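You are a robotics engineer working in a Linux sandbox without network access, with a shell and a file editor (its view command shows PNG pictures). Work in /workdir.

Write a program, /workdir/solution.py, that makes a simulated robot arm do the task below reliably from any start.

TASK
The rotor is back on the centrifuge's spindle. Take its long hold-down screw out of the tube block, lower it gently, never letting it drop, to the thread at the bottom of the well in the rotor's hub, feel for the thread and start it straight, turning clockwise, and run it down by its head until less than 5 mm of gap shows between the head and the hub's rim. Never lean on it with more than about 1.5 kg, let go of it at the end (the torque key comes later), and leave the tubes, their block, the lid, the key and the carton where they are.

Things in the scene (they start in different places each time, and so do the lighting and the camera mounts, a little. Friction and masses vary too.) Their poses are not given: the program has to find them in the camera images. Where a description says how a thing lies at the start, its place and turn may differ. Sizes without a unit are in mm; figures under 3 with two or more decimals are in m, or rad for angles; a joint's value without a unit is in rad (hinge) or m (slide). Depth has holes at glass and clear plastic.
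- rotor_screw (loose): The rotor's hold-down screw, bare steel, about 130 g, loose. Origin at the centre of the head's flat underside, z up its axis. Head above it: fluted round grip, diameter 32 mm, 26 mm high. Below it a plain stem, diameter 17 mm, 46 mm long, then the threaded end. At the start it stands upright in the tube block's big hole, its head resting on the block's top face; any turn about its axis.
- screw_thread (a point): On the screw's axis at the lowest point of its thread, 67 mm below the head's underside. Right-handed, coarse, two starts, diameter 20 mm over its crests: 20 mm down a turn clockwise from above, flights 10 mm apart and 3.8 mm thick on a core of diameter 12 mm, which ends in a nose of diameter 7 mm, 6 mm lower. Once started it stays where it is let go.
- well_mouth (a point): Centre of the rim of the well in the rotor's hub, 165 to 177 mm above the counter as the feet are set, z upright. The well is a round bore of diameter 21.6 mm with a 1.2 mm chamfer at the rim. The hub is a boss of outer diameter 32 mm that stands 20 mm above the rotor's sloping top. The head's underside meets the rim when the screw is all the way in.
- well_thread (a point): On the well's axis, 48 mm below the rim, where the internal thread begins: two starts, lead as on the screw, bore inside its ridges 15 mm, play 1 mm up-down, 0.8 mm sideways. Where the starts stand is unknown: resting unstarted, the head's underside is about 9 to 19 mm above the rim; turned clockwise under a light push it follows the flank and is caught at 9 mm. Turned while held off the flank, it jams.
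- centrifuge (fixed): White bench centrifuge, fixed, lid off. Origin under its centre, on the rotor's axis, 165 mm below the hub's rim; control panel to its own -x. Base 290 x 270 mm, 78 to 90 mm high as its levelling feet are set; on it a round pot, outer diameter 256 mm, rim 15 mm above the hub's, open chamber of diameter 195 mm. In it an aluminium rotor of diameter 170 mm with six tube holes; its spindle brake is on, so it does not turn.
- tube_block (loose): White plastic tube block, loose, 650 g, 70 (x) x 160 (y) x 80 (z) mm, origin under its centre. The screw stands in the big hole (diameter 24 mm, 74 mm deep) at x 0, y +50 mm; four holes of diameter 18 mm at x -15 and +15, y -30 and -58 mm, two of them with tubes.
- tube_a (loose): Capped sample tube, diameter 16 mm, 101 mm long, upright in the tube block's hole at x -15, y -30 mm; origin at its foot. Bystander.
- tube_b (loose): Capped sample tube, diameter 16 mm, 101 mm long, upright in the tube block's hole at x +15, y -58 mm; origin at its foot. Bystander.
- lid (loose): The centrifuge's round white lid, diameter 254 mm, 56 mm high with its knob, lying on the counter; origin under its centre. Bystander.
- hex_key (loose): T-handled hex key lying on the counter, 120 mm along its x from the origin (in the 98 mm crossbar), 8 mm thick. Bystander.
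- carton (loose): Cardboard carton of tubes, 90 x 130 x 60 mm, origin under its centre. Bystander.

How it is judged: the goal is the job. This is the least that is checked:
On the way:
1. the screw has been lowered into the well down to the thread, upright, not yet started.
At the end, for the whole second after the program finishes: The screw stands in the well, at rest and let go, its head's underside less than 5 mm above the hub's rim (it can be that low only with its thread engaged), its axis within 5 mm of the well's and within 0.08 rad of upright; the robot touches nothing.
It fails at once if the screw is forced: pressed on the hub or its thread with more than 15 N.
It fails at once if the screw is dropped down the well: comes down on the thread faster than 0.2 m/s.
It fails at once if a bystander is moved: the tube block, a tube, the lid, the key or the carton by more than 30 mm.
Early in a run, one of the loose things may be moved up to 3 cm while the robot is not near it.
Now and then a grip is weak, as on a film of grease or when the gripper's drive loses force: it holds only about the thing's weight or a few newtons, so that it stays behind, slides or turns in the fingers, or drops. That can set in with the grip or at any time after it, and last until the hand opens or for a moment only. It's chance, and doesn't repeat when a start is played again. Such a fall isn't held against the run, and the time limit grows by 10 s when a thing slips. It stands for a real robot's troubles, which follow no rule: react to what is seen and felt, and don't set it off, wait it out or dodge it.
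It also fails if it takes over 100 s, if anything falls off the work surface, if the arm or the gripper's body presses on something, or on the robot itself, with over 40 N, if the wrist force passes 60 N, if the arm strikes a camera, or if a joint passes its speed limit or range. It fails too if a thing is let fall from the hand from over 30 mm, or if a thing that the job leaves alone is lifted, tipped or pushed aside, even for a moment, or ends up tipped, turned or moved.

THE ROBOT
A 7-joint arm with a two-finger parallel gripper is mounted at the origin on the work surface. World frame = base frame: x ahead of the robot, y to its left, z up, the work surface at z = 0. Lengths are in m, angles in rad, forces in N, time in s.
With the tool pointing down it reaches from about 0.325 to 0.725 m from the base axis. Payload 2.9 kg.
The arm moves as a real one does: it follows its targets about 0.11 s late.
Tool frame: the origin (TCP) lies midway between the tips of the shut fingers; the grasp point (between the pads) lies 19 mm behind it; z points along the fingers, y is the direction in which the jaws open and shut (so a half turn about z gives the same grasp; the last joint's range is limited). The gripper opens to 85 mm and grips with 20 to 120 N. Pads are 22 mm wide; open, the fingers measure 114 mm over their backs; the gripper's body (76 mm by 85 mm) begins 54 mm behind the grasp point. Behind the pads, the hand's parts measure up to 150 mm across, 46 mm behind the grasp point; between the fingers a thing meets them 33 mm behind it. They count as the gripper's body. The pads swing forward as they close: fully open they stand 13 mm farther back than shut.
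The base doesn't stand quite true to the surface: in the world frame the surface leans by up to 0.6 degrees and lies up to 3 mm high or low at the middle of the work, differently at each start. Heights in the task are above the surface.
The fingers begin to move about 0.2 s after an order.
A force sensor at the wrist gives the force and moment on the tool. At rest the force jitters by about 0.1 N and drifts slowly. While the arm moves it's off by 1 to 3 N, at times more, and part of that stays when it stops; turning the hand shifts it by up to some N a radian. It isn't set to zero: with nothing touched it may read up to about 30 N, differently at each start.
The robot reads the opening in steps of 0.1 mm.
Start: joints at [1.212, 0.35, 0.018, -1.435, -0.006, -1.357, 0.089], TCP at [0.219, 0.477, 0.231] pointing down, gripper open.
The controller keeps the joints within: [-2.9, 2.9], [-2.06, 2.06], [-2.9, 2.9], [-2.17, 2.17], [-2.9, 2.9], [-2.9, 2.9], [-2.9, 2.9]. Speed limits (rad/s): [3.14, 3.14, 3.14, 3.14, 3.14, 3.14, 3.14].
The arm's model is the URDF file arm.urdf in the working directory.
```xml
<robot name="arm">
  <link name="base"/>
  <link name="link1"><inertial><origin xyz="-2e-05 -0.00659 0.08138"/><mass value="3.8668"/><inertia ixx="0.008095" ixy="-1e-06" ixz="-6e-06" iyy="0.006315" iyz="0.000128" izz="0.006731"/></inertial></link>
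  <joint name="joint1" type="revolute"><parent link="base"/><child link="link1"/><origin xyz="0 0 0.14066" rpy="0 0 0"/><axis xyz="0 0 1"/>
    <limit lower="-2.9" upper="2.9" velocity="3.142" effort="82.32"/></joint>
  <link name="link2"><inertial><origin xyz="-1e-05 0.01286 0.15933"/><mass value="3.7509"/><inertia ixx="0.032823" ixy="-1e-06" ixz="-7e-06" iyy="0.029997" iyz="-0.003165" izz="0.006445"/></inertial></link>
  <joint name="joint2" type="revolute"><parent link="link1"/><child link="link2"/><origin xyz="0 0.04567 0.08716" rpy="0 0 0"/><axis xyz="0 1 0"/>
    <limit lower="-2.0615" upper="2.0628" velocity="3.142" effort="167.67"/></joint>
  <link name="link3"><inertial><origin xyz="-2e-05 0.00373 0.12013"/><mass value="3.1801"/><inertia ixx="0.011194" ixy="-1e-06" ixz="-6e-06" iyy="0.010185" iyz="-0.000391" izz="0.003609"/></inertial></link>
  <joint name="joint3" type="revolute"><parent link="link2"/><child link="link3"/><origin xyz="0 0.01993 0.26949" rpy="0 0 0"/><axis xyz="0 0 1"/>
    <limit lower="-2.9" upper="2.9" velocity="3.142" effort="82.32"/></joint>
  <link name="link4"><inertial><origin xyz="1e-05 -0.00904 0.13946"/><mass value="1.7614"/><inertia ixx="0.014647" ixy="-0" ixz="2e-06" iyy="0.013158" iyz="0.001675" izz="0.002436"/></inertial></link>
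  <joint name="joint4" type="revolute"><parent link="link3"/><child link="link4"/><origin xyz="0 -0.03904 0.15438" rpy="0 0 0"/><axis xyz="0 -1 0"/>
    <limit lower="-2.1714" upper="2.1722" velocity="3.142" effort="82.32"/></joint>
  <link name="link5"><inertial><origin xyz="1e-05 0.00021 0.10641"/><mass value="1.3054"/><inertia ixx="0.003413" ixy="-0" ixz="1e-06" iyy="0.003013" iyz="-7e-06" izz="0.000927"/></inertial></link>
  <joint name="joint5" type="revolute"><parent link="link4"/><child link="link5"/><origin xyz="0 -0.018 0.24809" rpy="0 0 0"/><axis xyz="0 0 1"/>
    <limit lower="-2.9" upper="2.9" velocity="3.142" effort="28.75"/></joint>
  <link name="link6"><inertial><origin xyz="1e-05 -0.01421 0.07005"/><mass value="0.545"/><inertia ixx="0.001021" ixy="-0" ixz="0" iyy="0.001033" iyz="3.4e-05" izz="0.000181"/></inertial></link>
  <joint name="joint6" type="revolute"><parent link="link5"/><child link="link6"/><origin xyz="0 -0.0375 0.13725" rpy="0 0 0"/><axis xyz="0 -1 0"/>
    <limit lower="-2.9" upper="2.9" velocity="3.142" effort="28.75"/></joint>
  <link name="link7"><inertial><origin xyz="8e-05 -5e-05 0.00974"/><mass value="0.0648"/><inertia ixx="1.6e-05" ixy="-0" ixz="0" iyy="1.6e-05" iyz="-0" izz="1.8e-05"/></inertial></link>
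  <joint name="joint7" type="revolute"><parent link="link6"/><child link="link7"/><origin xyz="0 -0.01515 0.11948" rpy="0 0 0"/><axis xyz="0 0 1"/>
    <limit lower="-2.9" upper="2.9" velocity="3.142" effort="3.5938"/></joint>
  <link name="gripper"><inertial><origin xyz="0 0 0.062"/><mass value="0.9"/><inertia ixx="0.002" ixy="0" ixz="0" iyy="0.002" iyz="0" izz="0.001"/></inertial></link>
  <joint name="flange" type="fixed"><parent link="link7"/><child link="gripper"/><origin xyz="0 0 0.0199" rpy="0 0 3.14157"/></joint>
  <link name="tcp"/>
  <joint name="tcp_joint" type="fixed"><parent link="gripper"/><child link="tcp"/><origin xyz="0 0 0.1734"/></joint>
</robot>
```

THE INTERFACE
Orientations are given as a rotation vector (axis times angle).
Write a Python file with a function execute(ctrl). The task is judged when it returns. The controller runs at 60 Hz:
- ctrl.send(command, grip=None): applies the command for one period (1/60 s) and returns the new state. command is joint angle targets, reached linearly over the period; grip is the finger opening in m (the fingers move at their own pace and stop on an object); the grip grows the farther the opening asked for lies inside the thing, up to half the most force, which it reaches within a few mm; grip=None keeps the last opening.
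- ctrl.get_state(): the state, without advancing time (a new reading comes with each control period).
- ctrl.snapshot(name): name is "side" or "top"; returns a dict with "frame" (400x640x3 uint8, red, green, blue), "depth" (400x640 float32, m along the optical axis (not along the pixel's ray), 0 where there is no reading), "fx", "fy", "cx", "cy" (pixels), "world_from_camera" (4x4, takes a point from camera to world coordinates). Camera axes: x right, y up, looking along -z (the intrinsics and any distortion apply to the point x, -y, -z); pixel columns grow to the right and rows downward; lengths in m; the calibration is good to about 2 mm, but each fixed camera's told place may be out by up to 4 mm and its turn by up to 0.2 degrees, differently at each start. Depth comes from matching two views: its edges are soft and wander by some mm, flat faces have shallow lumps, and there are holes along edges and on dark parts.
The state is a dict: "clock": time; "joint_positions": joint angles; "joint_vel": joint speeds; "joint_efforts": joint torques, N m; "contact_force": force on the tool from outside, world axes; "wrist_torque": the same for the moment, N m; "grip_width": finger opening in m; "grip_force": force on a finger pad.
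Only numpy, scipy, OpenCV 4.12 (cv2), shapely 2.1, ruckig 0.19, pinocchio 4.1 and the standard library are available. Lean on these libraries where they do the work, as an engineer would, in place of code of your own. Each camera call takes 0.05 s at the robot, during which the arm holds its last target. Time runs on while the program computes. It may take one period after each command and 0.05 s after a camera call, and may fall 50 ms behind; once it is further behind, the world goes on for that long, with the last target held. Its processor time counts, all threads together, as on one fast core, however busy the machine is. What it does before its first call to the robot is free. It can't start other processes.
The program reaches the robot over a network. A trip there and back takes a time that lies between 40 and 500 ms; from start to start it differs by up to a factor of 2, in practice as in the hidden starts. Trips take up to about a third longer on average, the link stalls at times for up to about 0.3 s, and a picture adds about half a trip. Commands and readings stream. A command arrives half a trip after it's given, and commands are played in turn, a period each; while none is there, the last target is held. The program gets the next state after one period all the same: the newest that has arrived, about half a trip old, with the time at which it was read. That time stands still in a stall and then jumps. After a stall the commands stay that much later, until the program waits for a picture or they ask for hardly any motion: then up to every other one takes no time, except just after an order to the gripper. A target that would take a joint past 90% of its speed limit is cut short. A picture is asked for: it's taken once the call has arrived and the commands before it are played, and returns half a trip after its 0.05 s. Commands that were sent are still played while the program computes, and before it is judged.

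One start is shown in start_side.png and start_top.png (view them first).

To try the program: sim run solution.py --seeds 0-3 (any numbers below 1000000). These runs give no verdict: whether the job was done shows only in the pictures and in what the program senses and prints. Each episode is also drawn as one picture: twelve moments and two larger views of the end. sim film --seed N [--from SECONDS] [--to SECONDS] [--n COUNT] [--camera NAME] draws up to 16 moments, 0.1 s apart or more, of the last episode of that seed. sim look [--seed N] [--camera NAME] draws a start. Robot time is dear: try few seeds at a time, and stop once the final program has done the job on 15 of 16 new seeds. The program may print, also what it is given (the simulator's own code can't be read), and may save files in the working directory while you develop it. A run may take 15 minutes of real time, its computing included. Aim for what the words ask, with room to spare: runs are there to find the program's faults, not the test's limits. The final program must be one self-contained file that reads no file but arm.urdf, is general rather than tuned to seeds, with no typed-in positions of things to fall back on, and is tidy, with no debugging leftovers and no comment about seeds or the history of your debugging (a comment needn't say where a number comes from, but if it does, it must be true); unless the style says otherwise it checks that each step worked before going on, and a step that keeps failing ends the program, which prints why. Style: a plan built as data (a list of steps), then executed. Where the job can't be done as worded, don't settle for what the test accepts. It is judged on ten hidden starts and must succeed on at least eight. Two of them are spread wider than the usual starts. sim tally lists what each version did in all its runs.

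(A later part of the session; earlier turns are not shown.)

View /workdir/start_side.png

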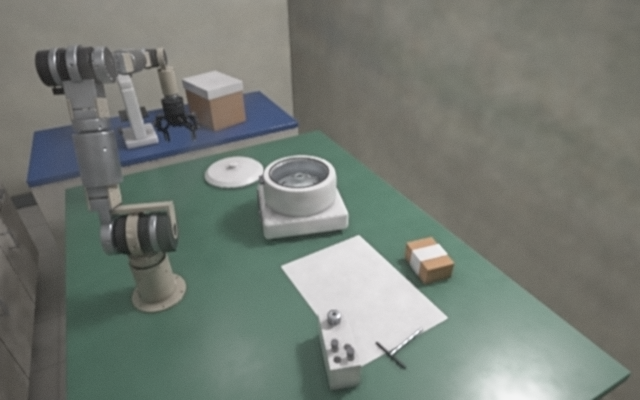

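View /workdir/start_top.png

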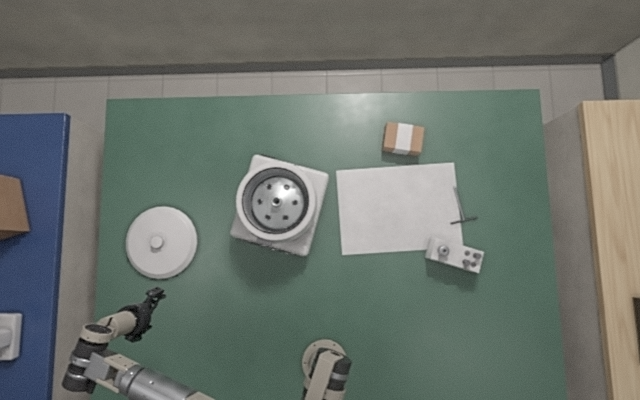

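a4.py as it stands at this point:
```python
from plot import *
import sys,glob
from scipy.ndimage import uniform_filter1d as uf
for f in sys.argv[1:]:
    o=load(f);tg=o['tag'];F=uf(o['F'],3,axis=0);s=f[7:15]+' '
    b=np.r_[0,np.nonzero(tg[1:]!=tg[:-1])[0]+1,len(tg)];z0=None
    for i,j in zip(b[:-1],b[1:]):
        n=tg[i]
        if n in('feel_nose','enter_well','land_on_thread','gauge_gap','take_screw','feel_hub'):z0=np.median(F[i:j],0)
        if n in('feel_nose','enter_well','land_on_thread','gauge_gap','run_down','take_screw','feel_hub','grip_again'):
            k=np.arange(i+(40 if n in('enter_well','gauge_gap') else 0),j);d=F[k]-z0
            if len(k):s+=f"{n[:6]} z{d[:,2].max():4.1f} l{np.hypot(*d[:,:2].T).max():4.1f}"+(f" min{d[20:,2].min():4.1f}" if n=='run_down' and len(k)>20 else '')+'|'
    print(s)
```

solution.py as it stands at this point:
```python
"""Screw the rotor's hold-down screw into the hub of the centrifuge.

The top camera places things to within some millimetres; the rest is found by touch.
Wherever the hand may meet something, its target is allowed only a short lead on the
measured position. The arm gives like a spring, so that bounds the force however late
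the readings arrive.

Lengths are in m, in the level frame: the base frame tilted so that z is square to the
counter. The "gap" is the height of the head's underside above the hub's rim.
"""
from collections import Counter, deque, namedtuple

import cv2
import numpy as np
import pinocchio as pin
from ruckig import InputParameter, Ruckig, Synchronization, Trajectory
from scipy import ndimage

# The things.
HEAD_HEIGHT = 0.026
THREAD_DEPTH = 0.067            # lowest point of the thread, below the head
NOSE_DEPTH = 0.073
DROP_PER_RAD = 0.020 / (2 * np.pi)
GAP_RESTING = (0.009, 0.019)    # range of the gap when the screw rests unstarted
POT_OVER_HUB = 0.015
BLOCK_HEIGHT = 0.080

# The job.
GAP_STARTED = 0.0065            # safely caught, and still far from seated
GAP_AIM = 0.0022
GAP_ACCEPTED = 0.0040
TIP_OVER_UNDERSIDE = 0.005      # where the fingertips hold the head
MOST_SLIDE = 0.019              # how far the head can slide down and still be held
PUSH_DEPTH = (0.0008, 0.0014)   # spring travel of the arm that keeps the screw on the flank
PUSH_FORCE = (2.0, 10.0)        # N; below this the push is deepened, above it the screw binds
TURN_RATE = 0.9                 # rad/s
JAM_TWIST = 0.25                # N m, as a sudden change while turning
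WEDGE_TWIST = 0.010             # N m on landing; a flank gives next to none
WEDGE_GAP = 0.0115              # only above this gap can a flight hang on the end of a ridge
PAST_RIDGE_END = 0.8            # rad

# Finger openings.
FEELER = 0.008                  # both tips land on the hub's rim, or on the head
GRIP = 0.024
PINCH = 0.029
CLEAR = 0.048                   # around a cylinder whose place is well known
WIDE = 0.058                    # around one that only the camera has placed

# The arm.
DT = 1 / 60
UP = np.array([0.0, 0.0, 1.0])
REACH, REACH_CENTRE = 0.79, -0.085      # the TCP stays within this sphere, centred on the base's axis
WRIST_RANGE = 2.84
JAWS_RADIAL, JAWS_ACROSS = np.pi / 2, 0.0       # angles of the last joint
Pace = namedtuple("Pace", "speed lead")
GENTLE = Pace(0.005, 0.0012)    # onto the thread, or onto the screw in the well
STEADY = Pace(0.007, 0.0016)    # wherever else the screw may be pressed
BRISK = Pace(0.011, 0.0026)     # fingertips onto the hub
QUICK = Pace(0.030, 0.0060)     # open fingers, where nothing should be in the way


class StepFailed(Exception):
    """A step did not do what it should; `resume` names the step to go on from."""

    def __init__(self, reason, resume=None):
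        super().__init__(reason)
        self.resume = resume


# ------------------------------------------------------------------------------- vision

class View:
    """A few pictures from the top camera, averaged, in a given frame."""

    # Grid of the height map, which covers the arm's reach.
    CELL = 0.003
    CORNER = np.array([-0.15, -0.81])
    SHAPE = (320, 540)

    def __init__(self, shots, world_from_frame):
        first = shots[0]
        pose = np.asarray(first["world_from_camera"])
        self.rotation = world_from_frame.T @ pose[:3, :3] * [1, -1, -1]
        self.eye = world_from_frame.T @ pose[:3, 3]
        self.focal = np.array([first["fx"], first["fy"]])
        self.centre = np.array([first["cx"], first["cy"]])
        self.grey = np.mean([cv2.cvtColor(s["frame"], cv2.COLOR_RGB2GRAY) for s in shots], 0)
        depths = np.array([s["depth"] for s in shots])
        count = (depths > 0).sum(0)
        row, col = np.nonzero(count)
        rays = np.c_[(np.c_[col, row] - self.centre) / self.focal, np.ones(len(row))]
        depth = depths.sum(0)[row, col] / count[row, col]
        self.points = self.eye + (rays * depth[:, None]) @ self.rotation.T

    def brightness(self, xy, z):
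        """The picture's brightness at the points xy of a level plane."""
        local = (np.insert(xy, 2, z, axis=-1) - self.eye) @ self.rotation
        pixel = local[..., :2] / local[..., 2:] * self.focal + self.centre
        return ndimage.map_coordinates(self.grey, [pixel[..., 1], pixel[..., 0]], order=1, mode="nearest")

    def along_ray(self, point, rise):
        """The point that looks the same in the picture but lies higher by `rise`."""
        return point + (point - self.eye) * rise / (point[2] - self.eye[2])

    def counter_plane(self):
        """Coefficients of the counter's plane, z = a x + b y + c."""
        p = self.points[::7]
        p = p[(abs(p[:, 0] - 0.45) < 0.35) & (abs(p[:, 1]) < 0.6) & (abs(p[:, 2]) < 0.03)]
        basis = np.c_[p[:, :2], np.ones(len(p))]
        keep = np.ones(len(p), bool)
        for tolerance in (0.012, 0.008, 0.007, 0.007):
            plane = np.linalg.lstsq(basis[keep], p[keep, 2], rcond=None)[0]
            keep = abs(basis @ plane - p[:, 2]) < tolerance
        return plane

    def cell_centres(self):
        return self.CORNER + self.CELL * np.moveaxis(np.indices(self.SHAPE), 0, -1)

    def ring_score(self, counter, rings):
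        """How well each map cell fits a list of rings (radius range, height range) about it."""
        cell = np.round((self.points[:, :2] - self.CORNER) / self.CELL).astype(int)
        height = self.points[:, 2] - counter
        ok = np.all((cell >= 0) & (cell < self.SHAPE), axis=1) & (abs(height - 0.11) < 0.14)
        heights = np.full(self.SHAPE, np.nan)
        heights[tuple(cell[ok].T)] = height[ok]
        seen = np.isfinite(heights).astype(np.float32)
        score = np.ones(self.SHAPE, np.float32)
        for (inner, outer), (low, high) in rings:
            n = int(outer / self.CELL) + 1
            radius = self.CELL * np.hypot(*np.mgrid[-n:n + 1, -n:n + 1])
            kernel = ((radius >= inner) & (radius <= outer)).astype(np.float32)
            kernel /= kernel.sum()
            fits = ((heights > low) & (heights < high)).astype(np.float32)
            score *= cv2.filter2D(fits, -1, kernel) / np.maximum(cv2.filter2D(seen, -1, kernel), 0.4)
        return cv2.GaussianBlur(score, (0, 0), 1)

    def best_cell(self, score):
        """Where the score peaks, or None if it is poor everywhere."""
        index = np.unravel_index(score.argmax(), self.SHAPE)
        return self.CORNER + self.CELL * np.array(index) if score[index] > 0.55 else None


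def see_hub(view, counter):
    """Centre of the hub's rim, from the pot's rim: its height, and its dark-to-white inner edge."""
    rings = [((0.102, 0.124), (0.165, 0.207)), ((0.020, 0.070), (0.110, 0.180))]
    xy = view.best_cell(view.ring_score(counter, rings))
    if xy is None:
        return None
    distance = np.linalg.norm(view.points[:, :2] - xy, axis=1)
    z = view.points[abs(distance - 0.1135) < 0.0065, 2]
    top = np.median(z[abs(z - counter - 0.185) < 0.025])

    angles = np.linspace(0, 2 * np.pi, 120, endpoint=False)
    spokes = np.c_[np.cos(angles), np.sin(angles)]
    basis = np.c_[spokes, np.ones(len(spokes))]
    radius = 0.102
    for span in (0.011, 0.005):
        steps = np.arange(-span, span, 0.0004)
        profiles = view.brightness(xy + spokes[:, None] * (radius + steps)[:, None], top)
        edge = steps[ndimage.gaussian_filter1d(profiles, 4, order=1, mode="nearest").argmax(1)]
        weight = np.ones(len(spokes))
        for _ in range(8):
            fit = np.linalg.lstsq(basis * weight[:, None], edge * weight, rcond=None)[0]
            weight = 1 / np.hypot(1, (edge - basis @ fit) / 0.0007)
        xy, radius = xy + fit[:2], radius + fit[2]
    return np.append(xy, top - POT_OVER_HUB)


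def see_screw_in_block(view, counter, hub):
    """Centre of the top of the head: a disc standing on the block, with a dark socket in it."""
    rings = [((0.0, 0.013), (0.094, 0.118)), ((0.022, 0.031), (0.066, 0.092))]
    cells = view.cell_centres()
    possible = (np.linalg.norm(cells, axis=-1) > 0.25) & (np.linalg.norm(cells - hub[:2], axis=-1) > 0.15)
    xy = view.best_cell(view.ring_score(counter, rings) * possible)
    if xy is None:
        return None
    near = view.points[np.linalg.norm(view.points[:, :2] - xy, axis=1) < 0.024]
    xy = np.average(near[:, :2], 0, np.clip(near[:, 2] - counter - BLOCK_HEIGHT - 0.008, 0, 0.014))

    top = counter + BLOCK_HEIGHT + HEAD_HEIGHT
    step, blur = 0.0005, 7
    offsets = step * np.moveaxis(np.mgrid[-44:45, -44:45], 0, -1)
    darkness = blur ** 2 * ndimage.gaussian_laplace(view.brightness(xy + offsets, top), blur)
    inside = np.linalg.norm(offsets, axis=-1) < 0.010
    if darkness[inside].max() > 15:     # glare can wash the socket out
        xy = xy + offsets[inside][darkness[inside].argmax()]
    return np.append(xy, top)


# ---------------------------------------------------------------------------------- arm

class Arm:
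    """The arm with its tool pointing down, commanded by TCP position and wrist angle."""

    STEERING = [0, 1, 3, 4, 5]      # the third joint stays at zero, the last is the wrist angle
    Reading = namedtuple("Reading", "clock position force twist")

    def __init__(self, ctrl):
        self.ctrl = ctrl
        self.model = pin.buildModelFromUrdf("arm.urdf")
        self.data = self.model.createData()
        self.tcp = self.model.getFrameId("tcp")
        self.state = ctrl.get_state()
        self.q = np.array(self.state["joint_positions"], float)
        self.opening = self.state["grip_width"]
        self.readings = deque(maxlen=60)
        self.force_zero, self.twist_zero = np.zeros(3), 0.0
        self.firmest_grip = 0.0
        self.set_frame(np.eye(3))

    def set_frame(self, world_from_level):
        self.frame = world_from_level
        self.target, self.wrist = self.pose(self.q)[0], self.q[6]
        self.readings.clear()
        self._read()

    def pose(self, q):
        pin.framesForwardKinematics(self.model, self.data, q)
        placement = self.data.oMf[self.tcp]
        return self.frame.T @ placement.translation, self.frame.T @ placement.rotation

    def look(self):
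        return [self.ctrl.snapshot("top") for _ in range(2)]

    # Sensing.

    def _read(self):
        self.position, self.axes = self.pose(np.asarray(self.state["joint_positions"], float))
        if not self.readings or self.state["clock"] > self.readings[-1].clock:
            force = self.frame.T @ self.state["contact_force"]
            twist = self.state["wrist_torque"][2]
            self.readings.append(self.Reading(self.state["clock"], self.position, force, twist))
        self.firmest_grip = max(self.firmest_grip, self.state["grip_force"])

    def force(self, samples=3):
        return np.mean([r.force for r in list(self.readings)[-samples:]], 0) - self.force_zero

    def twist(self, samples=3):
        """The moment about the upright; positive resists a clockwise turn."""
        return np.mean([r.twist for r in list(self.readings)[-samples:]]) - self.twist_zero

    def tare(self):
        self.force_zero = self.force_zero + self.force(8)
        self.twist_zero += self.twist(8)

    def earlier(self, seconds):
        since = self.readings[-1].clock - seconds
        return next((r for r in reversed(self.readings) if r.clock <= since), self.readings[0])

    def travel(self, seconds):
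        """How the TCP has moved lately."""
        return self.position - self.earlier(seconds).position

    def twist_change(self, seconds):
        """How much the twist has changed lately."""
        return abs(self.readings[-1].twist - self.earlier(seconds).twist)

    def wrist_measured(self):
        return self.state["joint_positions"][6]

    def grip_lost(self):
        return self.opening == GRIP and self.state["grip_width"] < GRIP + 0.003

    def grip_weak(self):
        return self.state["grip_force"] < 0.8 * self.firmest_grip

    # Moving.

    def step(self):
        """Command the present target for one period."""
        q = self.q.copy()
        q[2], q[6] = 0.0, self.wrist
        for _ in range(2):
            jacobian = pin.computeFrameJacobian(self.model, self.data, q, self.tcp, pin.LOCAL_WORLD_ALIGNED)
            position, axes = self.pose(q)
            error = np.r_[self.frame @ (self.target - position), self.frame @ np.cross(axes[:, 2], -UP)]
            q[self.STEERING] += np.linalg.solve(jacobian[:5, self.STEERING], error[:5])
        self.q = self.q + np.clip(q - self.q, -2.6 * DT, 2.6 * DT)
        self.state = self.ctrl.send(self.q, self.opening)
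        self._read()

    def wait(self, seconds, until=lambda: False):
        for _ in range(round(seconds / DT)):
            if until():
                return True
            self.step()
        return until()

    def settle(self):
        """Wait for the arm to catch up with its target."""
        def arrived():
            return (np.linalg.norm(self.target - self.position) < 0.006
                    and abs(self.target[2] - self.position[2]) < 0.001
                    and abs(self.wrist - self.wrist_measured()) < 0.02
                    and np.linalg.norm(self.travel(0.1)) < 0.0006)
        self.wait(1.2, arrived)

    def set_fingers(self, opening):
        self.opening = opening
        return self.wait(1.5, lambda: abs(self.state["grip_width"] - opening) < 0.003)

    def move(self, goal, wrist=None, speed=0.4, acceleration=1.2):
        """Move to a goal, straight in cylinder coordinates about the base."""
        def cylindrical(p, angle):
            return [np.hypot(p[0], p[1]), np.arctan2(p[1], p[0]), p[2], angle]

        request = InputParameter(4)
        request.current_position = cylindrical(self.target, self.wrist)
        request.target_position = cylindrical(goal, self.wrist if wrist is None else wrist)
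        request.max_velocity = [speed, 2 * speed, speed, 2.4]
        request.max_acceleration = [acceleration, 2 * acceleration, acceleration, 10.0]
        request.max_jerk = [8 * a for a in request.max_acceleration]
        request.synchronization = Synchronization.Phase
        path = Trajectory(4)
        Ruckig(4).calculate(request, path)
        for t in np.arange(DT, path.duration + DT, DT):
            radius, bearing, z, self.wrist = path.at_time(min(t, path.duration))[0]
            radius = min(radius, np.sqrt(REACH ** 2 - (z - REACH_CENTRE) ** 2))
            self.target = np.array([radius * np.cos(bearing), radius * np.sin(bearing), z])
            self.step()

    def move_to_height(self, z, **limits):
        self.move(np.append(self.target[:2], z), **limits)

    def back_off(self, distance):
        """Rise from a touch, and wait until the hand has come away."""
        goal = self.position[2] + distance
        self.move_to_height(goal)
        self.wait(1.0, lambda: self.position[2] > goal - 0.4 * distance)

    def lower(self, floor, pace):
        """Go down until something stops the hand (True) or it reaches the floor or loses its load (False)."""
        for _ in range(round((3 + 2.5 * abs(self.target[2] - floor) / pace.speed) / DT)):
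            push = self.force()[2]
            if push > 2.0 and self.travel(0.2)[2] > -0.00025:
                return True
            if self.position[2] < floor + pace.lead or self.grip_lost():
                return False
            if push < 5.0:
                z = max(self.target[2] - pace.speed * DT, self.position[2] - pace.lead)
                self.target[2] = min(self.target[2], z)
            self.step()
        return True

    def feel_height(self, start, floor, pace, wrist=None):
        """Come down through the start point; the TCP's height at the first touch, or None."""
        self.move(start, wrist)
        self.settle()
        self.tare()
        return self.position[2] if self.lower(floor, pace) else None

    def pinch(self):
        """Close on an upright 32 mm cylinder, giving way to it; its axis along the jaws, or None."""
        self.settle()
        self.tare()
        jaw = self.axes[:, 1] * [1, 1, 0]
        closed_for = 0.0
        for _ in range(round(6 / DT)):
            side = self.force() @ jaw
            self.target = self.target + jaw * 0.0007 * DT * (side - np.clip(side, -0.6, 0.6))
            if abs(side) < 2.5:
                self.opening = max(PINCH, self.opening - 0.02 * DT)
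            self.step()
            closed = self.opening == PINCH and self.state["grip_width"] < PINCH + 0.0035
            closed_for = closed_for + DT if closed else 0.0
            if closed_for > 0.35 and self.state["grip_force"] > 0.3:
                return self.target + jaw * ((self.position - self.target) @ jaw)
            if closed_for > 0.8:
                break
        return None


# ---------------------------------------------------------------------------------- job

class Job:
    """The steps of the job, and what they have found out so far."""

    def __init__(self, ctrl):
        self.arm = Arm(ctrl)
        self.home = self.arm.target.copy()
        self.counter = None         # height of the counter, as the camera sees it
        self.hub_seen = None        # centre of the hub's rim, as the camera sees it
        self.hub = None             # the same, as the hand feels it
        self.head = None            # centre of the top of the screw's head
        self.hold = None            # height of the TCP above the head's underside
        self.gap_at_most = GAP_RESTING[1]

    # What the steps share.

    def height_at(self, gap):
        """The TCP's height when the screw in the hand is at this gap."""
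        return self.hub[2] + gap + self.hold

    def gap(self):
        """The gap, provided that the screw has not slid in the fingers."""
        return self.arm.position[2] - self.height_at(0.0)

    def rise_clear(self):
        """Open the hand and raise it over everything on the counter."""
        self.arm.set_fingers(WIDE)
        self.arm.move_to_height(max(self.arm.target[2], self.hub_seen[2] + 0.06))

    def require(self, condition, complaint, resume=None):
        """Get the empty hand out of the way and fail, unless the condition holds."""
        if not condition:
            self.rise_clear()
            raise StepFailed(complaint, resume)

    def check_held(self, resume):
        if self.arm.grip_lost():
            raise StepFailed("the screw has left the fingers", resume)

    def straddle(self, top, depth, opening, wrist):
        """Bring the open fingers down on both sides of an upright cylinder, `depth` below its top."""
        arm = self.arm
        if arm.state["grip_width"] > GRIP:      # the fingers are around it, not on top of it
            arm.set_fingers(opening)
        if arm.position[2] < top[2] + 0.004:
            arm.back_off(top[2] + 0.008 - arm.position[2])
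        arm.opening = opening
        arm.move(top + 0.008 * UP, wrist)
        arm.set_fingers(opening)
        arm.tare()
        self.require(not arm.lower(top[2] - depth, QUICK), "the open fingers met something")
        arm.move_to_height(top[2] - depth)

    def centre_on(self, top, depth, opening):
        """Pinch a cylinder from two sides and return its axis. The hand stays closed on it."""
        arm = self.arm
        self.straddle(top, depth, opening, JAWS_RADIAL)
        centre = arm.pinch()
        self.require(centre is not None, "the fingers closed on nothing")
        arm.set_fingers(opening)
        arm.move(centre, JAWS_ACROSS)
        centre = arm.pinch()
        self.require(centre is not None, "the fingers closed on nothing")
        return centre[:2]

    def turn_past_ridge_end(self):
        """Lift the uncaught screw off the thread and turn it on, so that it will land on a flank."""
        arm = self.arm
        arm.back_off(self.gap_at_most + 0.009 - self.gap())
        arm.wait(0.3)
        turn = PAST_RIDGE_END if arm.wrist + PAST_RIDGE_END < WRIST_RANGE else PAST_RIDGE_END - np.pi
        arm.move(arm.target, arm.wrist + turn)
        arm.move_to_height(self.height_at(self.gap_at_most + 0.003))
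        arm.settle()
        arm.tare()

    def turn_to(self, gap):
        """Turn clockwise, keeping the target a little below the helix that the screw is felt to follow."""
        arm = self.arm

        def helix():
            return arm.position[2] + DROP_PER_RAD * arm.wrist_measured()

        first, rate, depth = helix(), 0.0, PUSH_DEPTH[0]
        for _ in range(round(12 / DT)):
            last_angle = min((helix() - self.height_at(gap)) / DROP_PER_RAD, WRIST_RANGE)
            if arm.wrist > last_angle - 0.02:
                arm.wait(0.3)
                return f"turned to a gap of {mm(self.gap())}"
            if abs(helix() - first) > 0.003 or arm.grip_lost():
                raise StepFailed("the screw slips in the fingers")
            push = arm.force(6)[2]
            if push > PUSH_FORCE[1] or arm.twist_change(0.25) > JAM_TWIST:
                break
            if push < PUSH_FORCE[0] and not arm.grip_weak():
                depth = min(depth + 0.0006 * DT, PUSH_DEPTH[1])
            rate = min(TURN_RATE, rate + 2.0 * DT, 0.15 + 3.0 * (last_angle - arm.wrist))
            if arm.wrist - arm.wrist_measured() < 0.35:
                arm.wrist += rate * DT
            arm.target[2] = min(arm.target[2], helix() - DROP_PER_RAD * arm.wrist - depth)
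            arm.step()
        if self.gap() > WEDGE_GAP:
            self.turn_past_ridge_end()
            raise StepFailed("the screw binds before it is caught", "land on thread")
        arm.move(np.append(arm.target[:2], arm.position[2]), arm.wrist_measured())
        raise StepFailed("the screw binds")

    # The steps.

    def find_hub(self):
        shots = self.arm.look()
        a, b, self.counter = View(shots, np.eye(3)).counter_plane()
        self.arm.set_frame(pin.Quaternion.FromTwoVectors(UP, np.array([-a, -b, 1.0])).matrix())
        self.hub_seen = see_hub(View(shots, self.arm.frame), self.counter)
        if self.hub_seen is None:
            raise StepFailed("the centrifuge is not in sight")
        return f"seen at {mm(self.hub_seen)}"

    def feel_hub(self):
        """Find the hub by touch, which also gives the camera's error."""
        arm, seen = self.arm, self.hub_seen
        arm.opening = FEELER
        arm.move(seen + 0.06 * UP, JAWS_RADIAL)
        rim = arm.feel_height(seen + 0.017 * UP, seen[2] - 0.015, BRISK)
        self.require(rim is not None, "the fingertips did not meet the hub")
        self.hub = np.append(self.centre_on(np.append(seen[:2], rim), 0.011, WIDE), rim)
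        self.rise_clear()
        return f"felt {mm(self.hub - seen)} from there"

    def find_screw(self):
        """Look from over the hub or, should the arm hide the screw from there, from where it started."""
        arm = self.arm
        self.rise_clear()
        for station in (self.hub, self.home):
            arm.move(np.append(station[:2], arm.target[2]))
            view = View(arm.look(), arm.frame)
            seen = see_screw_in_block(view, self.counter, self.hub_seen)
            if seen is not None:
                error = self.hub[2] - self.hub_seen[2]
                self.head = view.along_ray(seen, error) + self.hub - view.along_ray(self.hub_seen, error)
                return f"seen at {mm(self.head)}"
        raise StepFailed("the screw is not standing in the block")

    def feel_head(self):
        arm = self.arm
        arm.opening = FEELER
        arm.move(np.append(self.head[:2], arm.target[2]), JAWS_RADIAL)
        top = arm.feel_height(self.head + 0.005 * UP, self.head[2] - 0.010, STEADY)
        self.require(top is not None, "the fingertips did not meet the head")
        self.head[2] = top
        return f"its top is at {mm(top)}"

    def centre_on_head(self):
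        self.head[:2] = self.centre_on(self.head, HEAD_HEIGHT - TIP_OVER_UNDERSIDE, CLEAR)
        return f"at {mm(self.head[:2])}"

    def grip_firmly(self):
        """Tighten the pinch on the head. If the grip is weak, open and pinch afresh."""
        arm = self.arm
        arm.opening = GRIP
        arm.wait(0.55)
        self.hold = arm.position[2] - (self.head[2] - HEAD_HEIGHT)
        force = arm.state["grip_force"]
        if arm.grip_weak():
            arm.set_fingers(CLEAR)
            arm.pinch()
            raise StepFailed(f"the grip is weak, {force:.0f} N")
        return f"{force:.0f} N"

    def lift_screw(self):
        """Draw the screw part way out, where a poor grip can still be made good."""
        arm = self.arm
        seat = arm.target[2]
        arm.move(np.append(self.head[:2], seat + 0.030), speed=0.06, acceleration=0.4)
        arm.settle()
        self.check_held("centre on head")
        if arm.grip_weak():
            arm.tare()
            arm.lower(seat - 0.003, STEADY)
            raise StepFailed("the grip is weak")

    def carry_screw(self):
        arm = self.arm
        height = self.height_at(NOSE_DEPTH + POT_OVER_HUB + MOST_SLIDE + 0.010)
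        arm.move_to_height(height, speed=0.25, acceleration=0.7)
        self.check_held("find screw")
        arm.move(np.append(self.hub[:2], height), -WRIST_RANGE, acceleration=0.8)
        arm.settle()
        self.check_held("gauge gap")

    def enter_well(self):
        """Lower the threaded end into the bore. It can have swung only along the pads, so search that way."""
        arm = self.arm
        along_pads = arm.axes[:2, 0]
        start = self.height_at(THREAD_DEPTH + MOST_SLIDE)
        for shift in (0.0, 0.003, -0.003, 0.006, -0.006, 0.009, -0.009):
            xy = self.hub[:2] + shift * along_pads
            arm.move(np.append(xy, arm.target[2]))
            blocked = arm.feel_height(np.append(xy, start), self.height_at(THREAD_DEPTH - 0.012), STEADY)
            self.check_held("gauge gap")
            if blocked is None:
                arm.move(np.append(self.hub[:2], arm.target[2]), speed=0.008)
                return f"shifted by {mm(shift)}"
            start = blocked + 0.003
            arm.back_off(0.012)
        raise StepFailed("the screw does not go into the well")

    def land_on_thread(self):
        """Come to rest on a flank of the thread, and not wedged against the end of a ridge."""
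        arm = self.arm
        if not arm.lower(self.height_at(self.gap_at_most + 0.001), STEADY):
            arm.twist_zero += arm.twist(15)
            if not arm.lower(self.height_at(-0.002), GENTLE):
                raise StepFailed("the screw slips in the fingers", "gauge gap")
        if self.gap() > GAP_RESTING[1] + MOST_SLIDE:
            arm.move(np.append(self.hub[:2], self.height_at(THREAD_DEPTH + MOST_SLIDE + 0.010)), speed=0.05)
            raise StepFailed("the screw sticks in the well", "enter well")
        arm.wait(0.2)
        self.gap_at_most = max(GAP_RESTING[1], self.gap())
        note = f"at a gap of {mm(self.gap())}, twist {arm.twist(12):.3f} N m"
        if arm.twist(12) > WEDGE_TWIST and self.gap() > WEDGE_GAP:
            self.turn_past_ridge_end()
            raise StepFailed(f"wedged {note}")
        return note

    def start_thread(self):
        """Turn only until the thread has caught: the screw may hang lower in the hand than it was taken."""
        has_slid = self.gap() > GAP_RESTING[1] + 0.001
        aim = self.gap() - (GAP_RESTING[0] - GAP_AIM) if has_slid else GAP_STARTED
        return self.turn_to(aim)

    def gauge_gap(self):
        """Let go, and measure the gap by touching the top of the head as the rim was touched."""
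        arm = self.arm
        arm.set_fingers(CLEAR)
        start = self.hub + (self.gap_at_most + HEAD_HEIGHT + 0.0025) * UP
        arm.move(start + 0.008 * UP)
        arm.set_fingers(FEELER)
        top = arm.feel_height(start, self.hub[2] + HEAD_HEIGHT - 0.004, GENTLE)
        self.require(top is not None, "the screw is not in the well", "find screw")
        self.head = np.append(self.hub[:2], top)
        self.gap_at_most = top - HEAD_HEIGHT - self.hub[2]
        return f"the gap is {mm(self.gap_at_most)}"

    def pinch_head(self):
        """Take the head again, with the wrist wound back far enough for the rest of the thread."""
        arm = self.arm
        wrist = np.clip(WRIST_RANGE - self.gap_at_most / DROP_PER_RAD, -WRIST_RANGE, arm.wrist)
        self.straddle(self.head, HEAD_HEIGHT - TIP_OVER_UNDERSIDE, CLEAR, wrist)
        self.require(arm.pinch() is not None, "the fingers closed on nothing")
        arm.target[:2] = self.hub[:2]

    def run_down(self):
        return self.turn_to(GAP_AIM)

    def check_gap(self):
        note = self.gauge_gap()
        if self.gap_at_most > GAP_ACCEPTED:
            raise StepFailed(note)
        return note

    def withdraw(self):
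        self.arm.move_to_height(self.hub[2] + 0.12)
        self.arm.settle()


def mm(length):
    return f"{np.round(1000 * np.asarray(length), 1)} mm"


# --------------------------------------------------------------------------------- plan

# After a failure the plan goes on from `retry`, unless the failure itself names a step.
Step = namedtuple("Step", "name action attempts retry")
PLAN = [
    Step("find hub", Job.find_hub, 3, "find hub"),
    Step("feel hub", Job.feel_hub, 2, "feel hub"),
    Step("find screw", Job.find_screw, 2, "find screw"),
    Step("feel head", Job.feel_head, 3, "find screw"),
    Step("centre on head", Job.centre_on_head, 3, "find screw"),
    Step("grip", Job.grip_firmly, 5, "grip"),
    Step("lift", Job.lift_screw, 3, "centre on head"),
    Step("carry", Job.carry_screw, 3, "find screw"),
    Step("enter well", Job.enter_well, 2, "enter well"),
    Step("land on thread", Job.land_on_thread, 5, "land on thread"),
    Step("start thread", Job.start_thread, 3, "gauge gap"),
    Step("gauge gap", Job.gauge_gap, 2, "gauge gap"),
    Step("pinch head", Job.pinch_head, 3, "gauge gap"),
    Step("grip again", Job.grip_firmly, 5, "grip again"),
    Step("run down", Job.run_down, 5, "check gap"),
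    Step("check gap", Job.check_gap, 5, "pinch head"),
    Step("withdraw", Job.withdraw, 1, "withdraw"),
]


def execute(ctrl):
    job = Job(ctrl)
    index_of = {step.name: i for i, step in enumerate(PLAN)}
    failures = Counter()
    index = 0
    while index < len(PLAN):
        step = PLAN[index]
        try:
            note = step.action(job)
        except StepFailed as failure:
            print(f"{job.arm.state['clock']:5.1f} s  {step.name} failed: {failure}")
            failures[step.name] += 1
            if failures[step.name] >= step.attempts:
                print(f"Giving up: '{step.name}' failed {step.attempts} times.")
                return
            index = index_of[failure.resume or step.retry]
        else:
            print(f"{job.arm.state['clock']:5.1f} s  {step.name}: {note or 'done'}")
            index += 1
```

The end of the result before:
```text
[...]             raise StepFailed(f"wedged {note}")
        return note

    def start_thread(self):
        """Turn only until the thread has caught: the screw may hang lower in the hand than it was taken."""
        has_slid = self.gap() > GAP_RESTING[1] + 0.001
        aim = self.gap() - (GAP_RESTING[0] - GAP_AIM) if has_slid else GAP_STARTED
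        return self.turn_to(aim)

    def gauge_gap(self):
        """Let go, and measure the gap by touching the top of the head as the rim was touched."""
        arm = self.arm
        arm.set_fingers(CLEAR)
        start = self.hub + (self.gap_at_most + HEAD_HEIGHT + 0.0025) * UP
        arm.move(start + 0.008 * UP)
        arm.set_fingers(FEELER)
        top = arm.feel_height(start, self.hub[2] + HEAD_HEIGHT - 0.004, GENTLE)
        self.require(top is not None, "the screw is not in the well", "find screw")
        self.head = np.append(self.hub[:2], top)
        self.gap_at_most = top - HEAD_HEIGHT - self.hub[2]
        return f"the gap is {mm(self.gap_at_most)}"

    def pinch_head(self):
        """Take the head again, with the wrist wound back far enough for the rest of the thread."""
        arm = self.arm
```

```bash
cd /workdir; python3 - <<'E'
s=open('solution.py').read()
def R(a,b):
    global s
    assert s.count(a)==1,(a,s.count(a)); s=s.replace(a,b)
R("        self.firmest_grip = 0.0\n","")
R("""        self.firmest_grip = max(self.firmest_grip, self.state["grip_force"])\n""","")
R("0.8 * self.firmest_grip","0.8 * FULL_GRIP_FORCE")
R("REACH, REACH_CENTRE =","FULL_GRIP_FORCE = 60.0          # N\nREACH, REACH_CENTRE =")
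R("        arm.back_off(self.gap_at_most + 0.009","        self.gap_at_most = max(GAP_RESTING[1], self.gap_at_most)\n        arm.back_off(self.gap_at_most + 0.009")
R("""    def feel_height(self, start, floor, pace, wrist=None):""","""    def feel_height(self, start, floor, pace):""")
R("self.move(start, wrist)","self.move(start)")
R("""        return self.wait(1.5, lambda""","""        self.wait(1.5, lambda""")
R("""            if until():
                return True
            self.step()
        return until()
""","""            if until():
                return
            self.step()
""")
R("""    def tare(self):
        self.force_zero = self.force_zero + self.force(8)
        self.twist_zero += self.twist(8)
""","""    def tare(self):
        self.force_zero = self.force_zero + self.force(8)

    def tare_twist(self):
        self.twist_zero += self.twist(15)
""")
R("""        if not arm.lower(self.height_at(self.gap_at_most + 0.001), STEADY):
            arm.twist_zero += arm.twist(15)
""","""        arm.tare_twist()
        if not arm.lower(self.height_at(self.gap_at_most + 0.001), STEADY):
            arm.tare_twist()
""")
R("        self.gap_at_most = GAP_RESTING[1]\n","        self.gap_at_most = GAP_RESTING[1]       # the highest that the screw can rest in the well\n")
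open('solution.py','w').write(s)
a=open('a4.py').read()
a=a.replace("n in('feel_nose','enter_well','land_on_thread','gauge_gap','take_screw','feel_hub'):","n in('enter_well','land_on_thread','gauge_gap','check_gap','feel_head','centre_on_head','feel_hub'):")
a=a.replace("if n in('feel_nose','enter_well','land_on_thread','gauge_gap','run_down','take_screw','feel_hub','grip_again'):","if n in('enter_well','land_on_thread','start_thread','gauge_gap','run_down','feel_head','centre_on_head','pinch_head','check_gap'):")
a=a.replace("(40 if n in('enter_well','gauge_gap') else 0),j)","(40 if n in('enter_well','gauge_gap','check_gap') else 0),min(j+(15 if n in('feel_head','gauge_gap','check_gap') else 0),len(F)))").replace("n=='run_down'","n in('run_down','start_thread')").replace("n[:6]","n[:4]")
open('a4.py','w').write(a)
E
mkdir -p data/old; mv data/r_* data/old; cat solution.py wrap.py > dev.py; sim run dev.py --seeds 12; python3 a4.py data/r_*
```

```text
seed 12: ran (74.44 s, 0.07 s of it while the program computed)
  peaks (forces smoothed over 0.04 s; joint_speed as a share of its limit): {'wrist_N': 17.74, 'joint_speed': 0.78}
  printed:
      0.0 s  find hub: seen at [540.9 178.8 155.9] mm
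     13.4 s  feel hub: felt [-0.9 -5.1  9.1] mm from there
     13.6 s  find screw: seen at [ 530.7 -333.1  104.2] mm
     17.8 s  feel head: its top is at 104.4 mm
     25.8 s  centre on head: at [ 532.3 -332.6] mm
     26.3 s  grip: 59 N
     27.3 s  lift: done
     30.8 s  carry: done
     37.3 s  enter well: shifted by 0.0 mm
     46.8 s  land on thread failed: wedged at a gap of 17.2 mm, twist 0.046 N m
     48.5 s  land on thread: at a gap of 17.2 mm, twist -0.007 N m
     53.0 s  start thread: turned to a gap of 6.6 mm
     59.0 s  gauge gap: the gap is 6.6 mm
     63.6 s  pinch head: done
     64.1 s  grip again: 59 N
     66.4 s  run down: turned to a gap of 2.2 mm
     71.0 s  check gap: the gap is 2.3 mm
     72.3 s  withdraw: done
    data/r_22448352.pkl
seed 12 drawn, picture: /workdir/pics/film_25_12.png
1 run
22448352 feel z 8.0 l 3.5|cent z 8.0 l 2.0|ente z 0.3 l 0.5|land z 7.5 l 1.6|star z 7.8 l 2.1 min 4.7|gaug z 5.9 l 0.7|pinc z 6.4 l 1.2|run_ z 6.5 l 2.1 min 3.3|chec z 4.5 l 0.7|
```

```bash
cd /workdir; python3 - <<'E'
s=open('solution.py').read()
def R(a,b):
    global s
    assert s.count(a)==1,(a,s.count(a)); s=s.replace(a,b)
R("        self.set_frame(np.eye(3))\n","        self.hardest_push = 0.0\n        self.set_frame(np.eye(3))\n")
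R("self.position, force, twist))\n","self.position, force, twist))\n            self.hardest_push = max(self.hardest_push, self.force()[2])\n")
R("""        arm.settle()
        self.check_held("gauge gap")

    def enter_well""","""        arm.settle()
        arm.tare()
        arm.hardest_push = 0.0
        self.check_held("gauge gap")

    def enter_well""")
R("""+ 0.12)
        self.arm.settle()
""","""+ 0.12)
        self.arm.settle()
        return f"the hardest push on the screw in the well was {self.arm.hardest_push:.1f} N"
""")
open('solution.py','w').write(s)
E
python3 -c "import solution"; awk 'length>110' solution.py; sim run solution.py --seeds 100-107 | tee b1.txt | grep -v -E "find hub:|feel head:|lift: done|carry: done|pinch head: done|grip.*: (59|60) N"
```

```text
seed 100: ran (78.98 s, 0.08 s of it while the program computed)
  peaks (forces smoothed over 0.04 s; joint_speed as a share of its limit): {'wrist_N': 11.68, 'joint_speed': 0.78}
  printed:
     16.7 s  feel hub: felt [-0.1  4.9  2.4] mm from there
     16.9 s  find screw: seen at [ 565.3 -246.   110.8] mm
     29.8 s  centre on head: at [ 566.1 -246.1] mm
     41.6 s  enter well: shifted by 0.0 mm
     51.6 s  land on thread failed: wedged at a gap of 18.4 mm, twist 0.027 N m
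     53.3 s  land on thread: at a gap of 17.0 mm, twist -0.006 N m
     57.9 s  start thread: turned to a gap of 6.6 mm
     64.4 s  gauge gap: the gap is 6.4 mm
     71.7 s  run down: turned to a gap of 2.2 mm
     76.3 s  check gap: the gap is 2.2 mm
     77.5 s  withdraw: the hardest push on the screw in the well was 8.0 N
seed 101: ran (67.97 s, 0.08 s of it while the program computed)
  peaks (forces smoothed over 0.04 s; joint_speed as a share of its limit): {'wrist_N': 19.11, 'joint_speed': 0.78}
  printed:
     14.6 s  feel hub: felt [-2.2 -1.6  1.9] mm from there
     14.7 s  find screw: seen at [ 646.8 -152.4  100.3] mm
     26.4 s  centre on head: at [ 648.2 -151.5] mm
     37.6 s  enter well: shifted by 0.0 mm
     44.7 s  land on thread: at a gap of 12.6 mm, twist 0.004 N m
     47.5 s  start thread: turned to a gap of 6.5 mm
     53.6 s  gauge gap: the gap is 6.6 mm
     60.8 s  run down: turned to a gap of 2.2 mm
     65.3 s  check gap: the gap is 1.9 mm
     66.6 s  withdraw: the hardest push on the screw in the well was 7.8 N
seed 102: ran (69.28 s, 0.08 s of it while the program computed)
  peaks (forces smoothed over 0.04 s; joint_speed as a share of its limit): {'wrist_N': 14.28, 'joint_speed': 0.78}
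  printed:
     15.9 s  feel hub: felt [-3.9 -4.4 -0.5] mm from there
     16.1 s  find screw: seen at [ 360.3 -231.4  105.5] mm
     27.8 s  centre on head: at [ 360.2 -231.1] mm
     38.0 s  enter well: shifted by 0.0 mm
     44.7 s  land on thread: at a gap of 18.1 mm, twist 0.008 N m
     49.5 s  start thread: turned to a gap of 6.5 mm
     55.4 s  gauge gap: the gap is 6.6 mm
     62.4 s  run down: turned to a gap of 2.2 mm
     66.6 s  check gap: the gap is 2.1 mm
     67.9 s  withdraw: the hardest push on the screw in the well was 7.3 N
seed 103: ran (79.75 s, 0.07 s of it while the program computed)
  peaks (forces smoothed over 0.04 s; joint_speed as a share of its limit): {'wrist_N': 17.34, 'joint_speed': 0.78}
  printed:
     17.9 s  feel hub: felt [-0.9 -7.6 -3.2] mm from there
     18.1 s  find screw: seen at [ 456.2 -395.6  103.1] mm
     30.8 s  centre on head: at [ 456.1 -396.8] mm
     42.0 s  enter well: shifted by 0.0 mm
     52.0 s  land on thread failed: wedged at a gap of 18.3 mm, twist 0.027 N m
     53.7 s  land on thread: at a gap of 16.8 mm, twist -0.012 N m
     58.2 s  start thread: turned to a gap of 6.5 mm
     64.7 s  gauge gap: the gap is 6.4 mm
     72.5 s  run down: turned to a gap of 2.3 mm
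     77.0 s  check gap: the gap is 2.3 mm
     78.3 s  withdraw: the hardest push on the screw in the well was 7.8 N
seed 104: ran (69.06 s, 0.09 s of it while the program computed)
  peaks (forces smoothed over 0.04 s; joint_speed as a share of its limit): {'wrist_N': 11.43, 'joint_speed': 0.78}
  printed:
     14.3 s  feel hub: felt [ 2.  -2.8  5.7] mm from there
     14.6 s  find screw: seen at [ 516.7 -273.9  111.2] mm
     26.9 s  centre on head: at [ 517.6 -273.7] mm
     37.3 s  enter well: shifted by 0.0 mm
     44.3 s  land on thread: at a gap of 14.9 mm, twist 0.005 N m
     48.1 s  start thread: turned to a gap of 6.5 mm
     54.5 s  gauge gap: the gap is 6.6 mm
     61.7 s  run down: turned to a gap of 2.2 mm
     66.2 s  check gap: the gap is 2.2 mm
     67.7 s  withdraw: the hardest push on the screw in the well was 7.3 N
seed 105: ran (69.08 s, 0.09 s of it while the program computed)
  peaks (forces smoothed over 0.04 s; joint_speed as a share of its limit): {'wrist_N': 14.95, 'joint_speed': 0.78}
  printed:
     15.3 s  feel hub: felt [-5.4 -6.7  8.8] mm from there
     15.5 s  find screw: seen at [ 550.5 -311.5  111.8] mm
     27.9 s  centre on head: at [ 551.6 -312.1] mm
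     38.5 s  enter well: shifted by 0.0 mm
     46.0 s  land on thread: at a gap of 12.2 mm, twist 0.005 N m
     48.8 s  start thread: turned to a gap of 6.5 mm
     54.9 s  gauge gap: the gap is 6.5 mm
     62.1 s  run down: turned to a gap of 2.2 mm
     66.4 s  check gap: the gap is 1.8 mm
     67.7 s  withdraw: the hardest push on the screw in the well was 7.0 N
seed 106: ran (71.88 s, 0.07 s of it while the program computed)
  peaks (forces smoothed over 0.04 s; joint_speed as a share of its limit): {'wrist_N': 18.69, 'joint_speed': 0.79}
  printed:
     14.8 s  feel hub: felt [-3.5  1.9 10.3] mm from there
     15.0 s  find screw: seen at [ 445.3 -205.4  103.9] mm
     27.4 s  centre on head: at [ 446.1 -207.6] mm
     38.8 s  enter well: shifted by 0.0 mm
     46.2 s  land on thread: at a gap of 15.4 mm, twist 0.002 N m
     50.2 s  start thread: turned to a gap of 6.6 mm
     56.5 s  gauge gap: the gap is 6.7 mm
     64.5 s  run down: turned to a gap of 2.2 mm
     69.1 s  check gap: the gap is 1.8 mm
     70.5 s  withdraw: the hardest push on the screw in the well was 7.6 N
seed 107: ran (69.43 s, 0.07 s of it while the program computed)
  peaks (forces smoothed over 0.04 s; joint_speed as a share of its limit): {'wrist_N': 11.48, 'joint_speed': 0.78}
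  printed:
     13.9 s  feel hub: felt [-0.9  3.   6.3] mm from there
     14.1 s  find screw: seen at [ 449.6 -418.6  109.8] mm
     26.5 s  centre on head: at [ 450.2 -419.5] mm
     38.4 s  enter well: shifted by 0.0 mm
     46.1 s  land on thread: at a gap of 13.0 mm, twist -0.000 N m
     49.2 s  start thread: turned to a gap of 6.5 mm
     55.2 s  gauge gap: the gap is 6.4 mm
     62.5 s  run down: turned to a gap of 2.4 mm
     66.8 s  check gap: the gap is 2.4 mm
     68.0 s  withdraw: the hardest push on the screw in the well was 6.2 N
seed 100 drawn, picture: /workdir/pics/film_33_100.png
seed 101 drawn, picture: /workdir/pics/film_33_101.png
seed 102 drawn, picture: /workdir/pics/film_33_102.png
seed 103 drawn, picture: /workdir/pics/film_33_103.png
seed 104 drawn, picture: /workdir/pics/film_33_104.png
seed 105 drawn, picture: /workdir/pics/film_33_105.png
seed 106 drawn, picture: /workdir/pics/film_33_106.png
seed 107 drawn, picture: /workdir/pics/film_33_107.png
8 run
```

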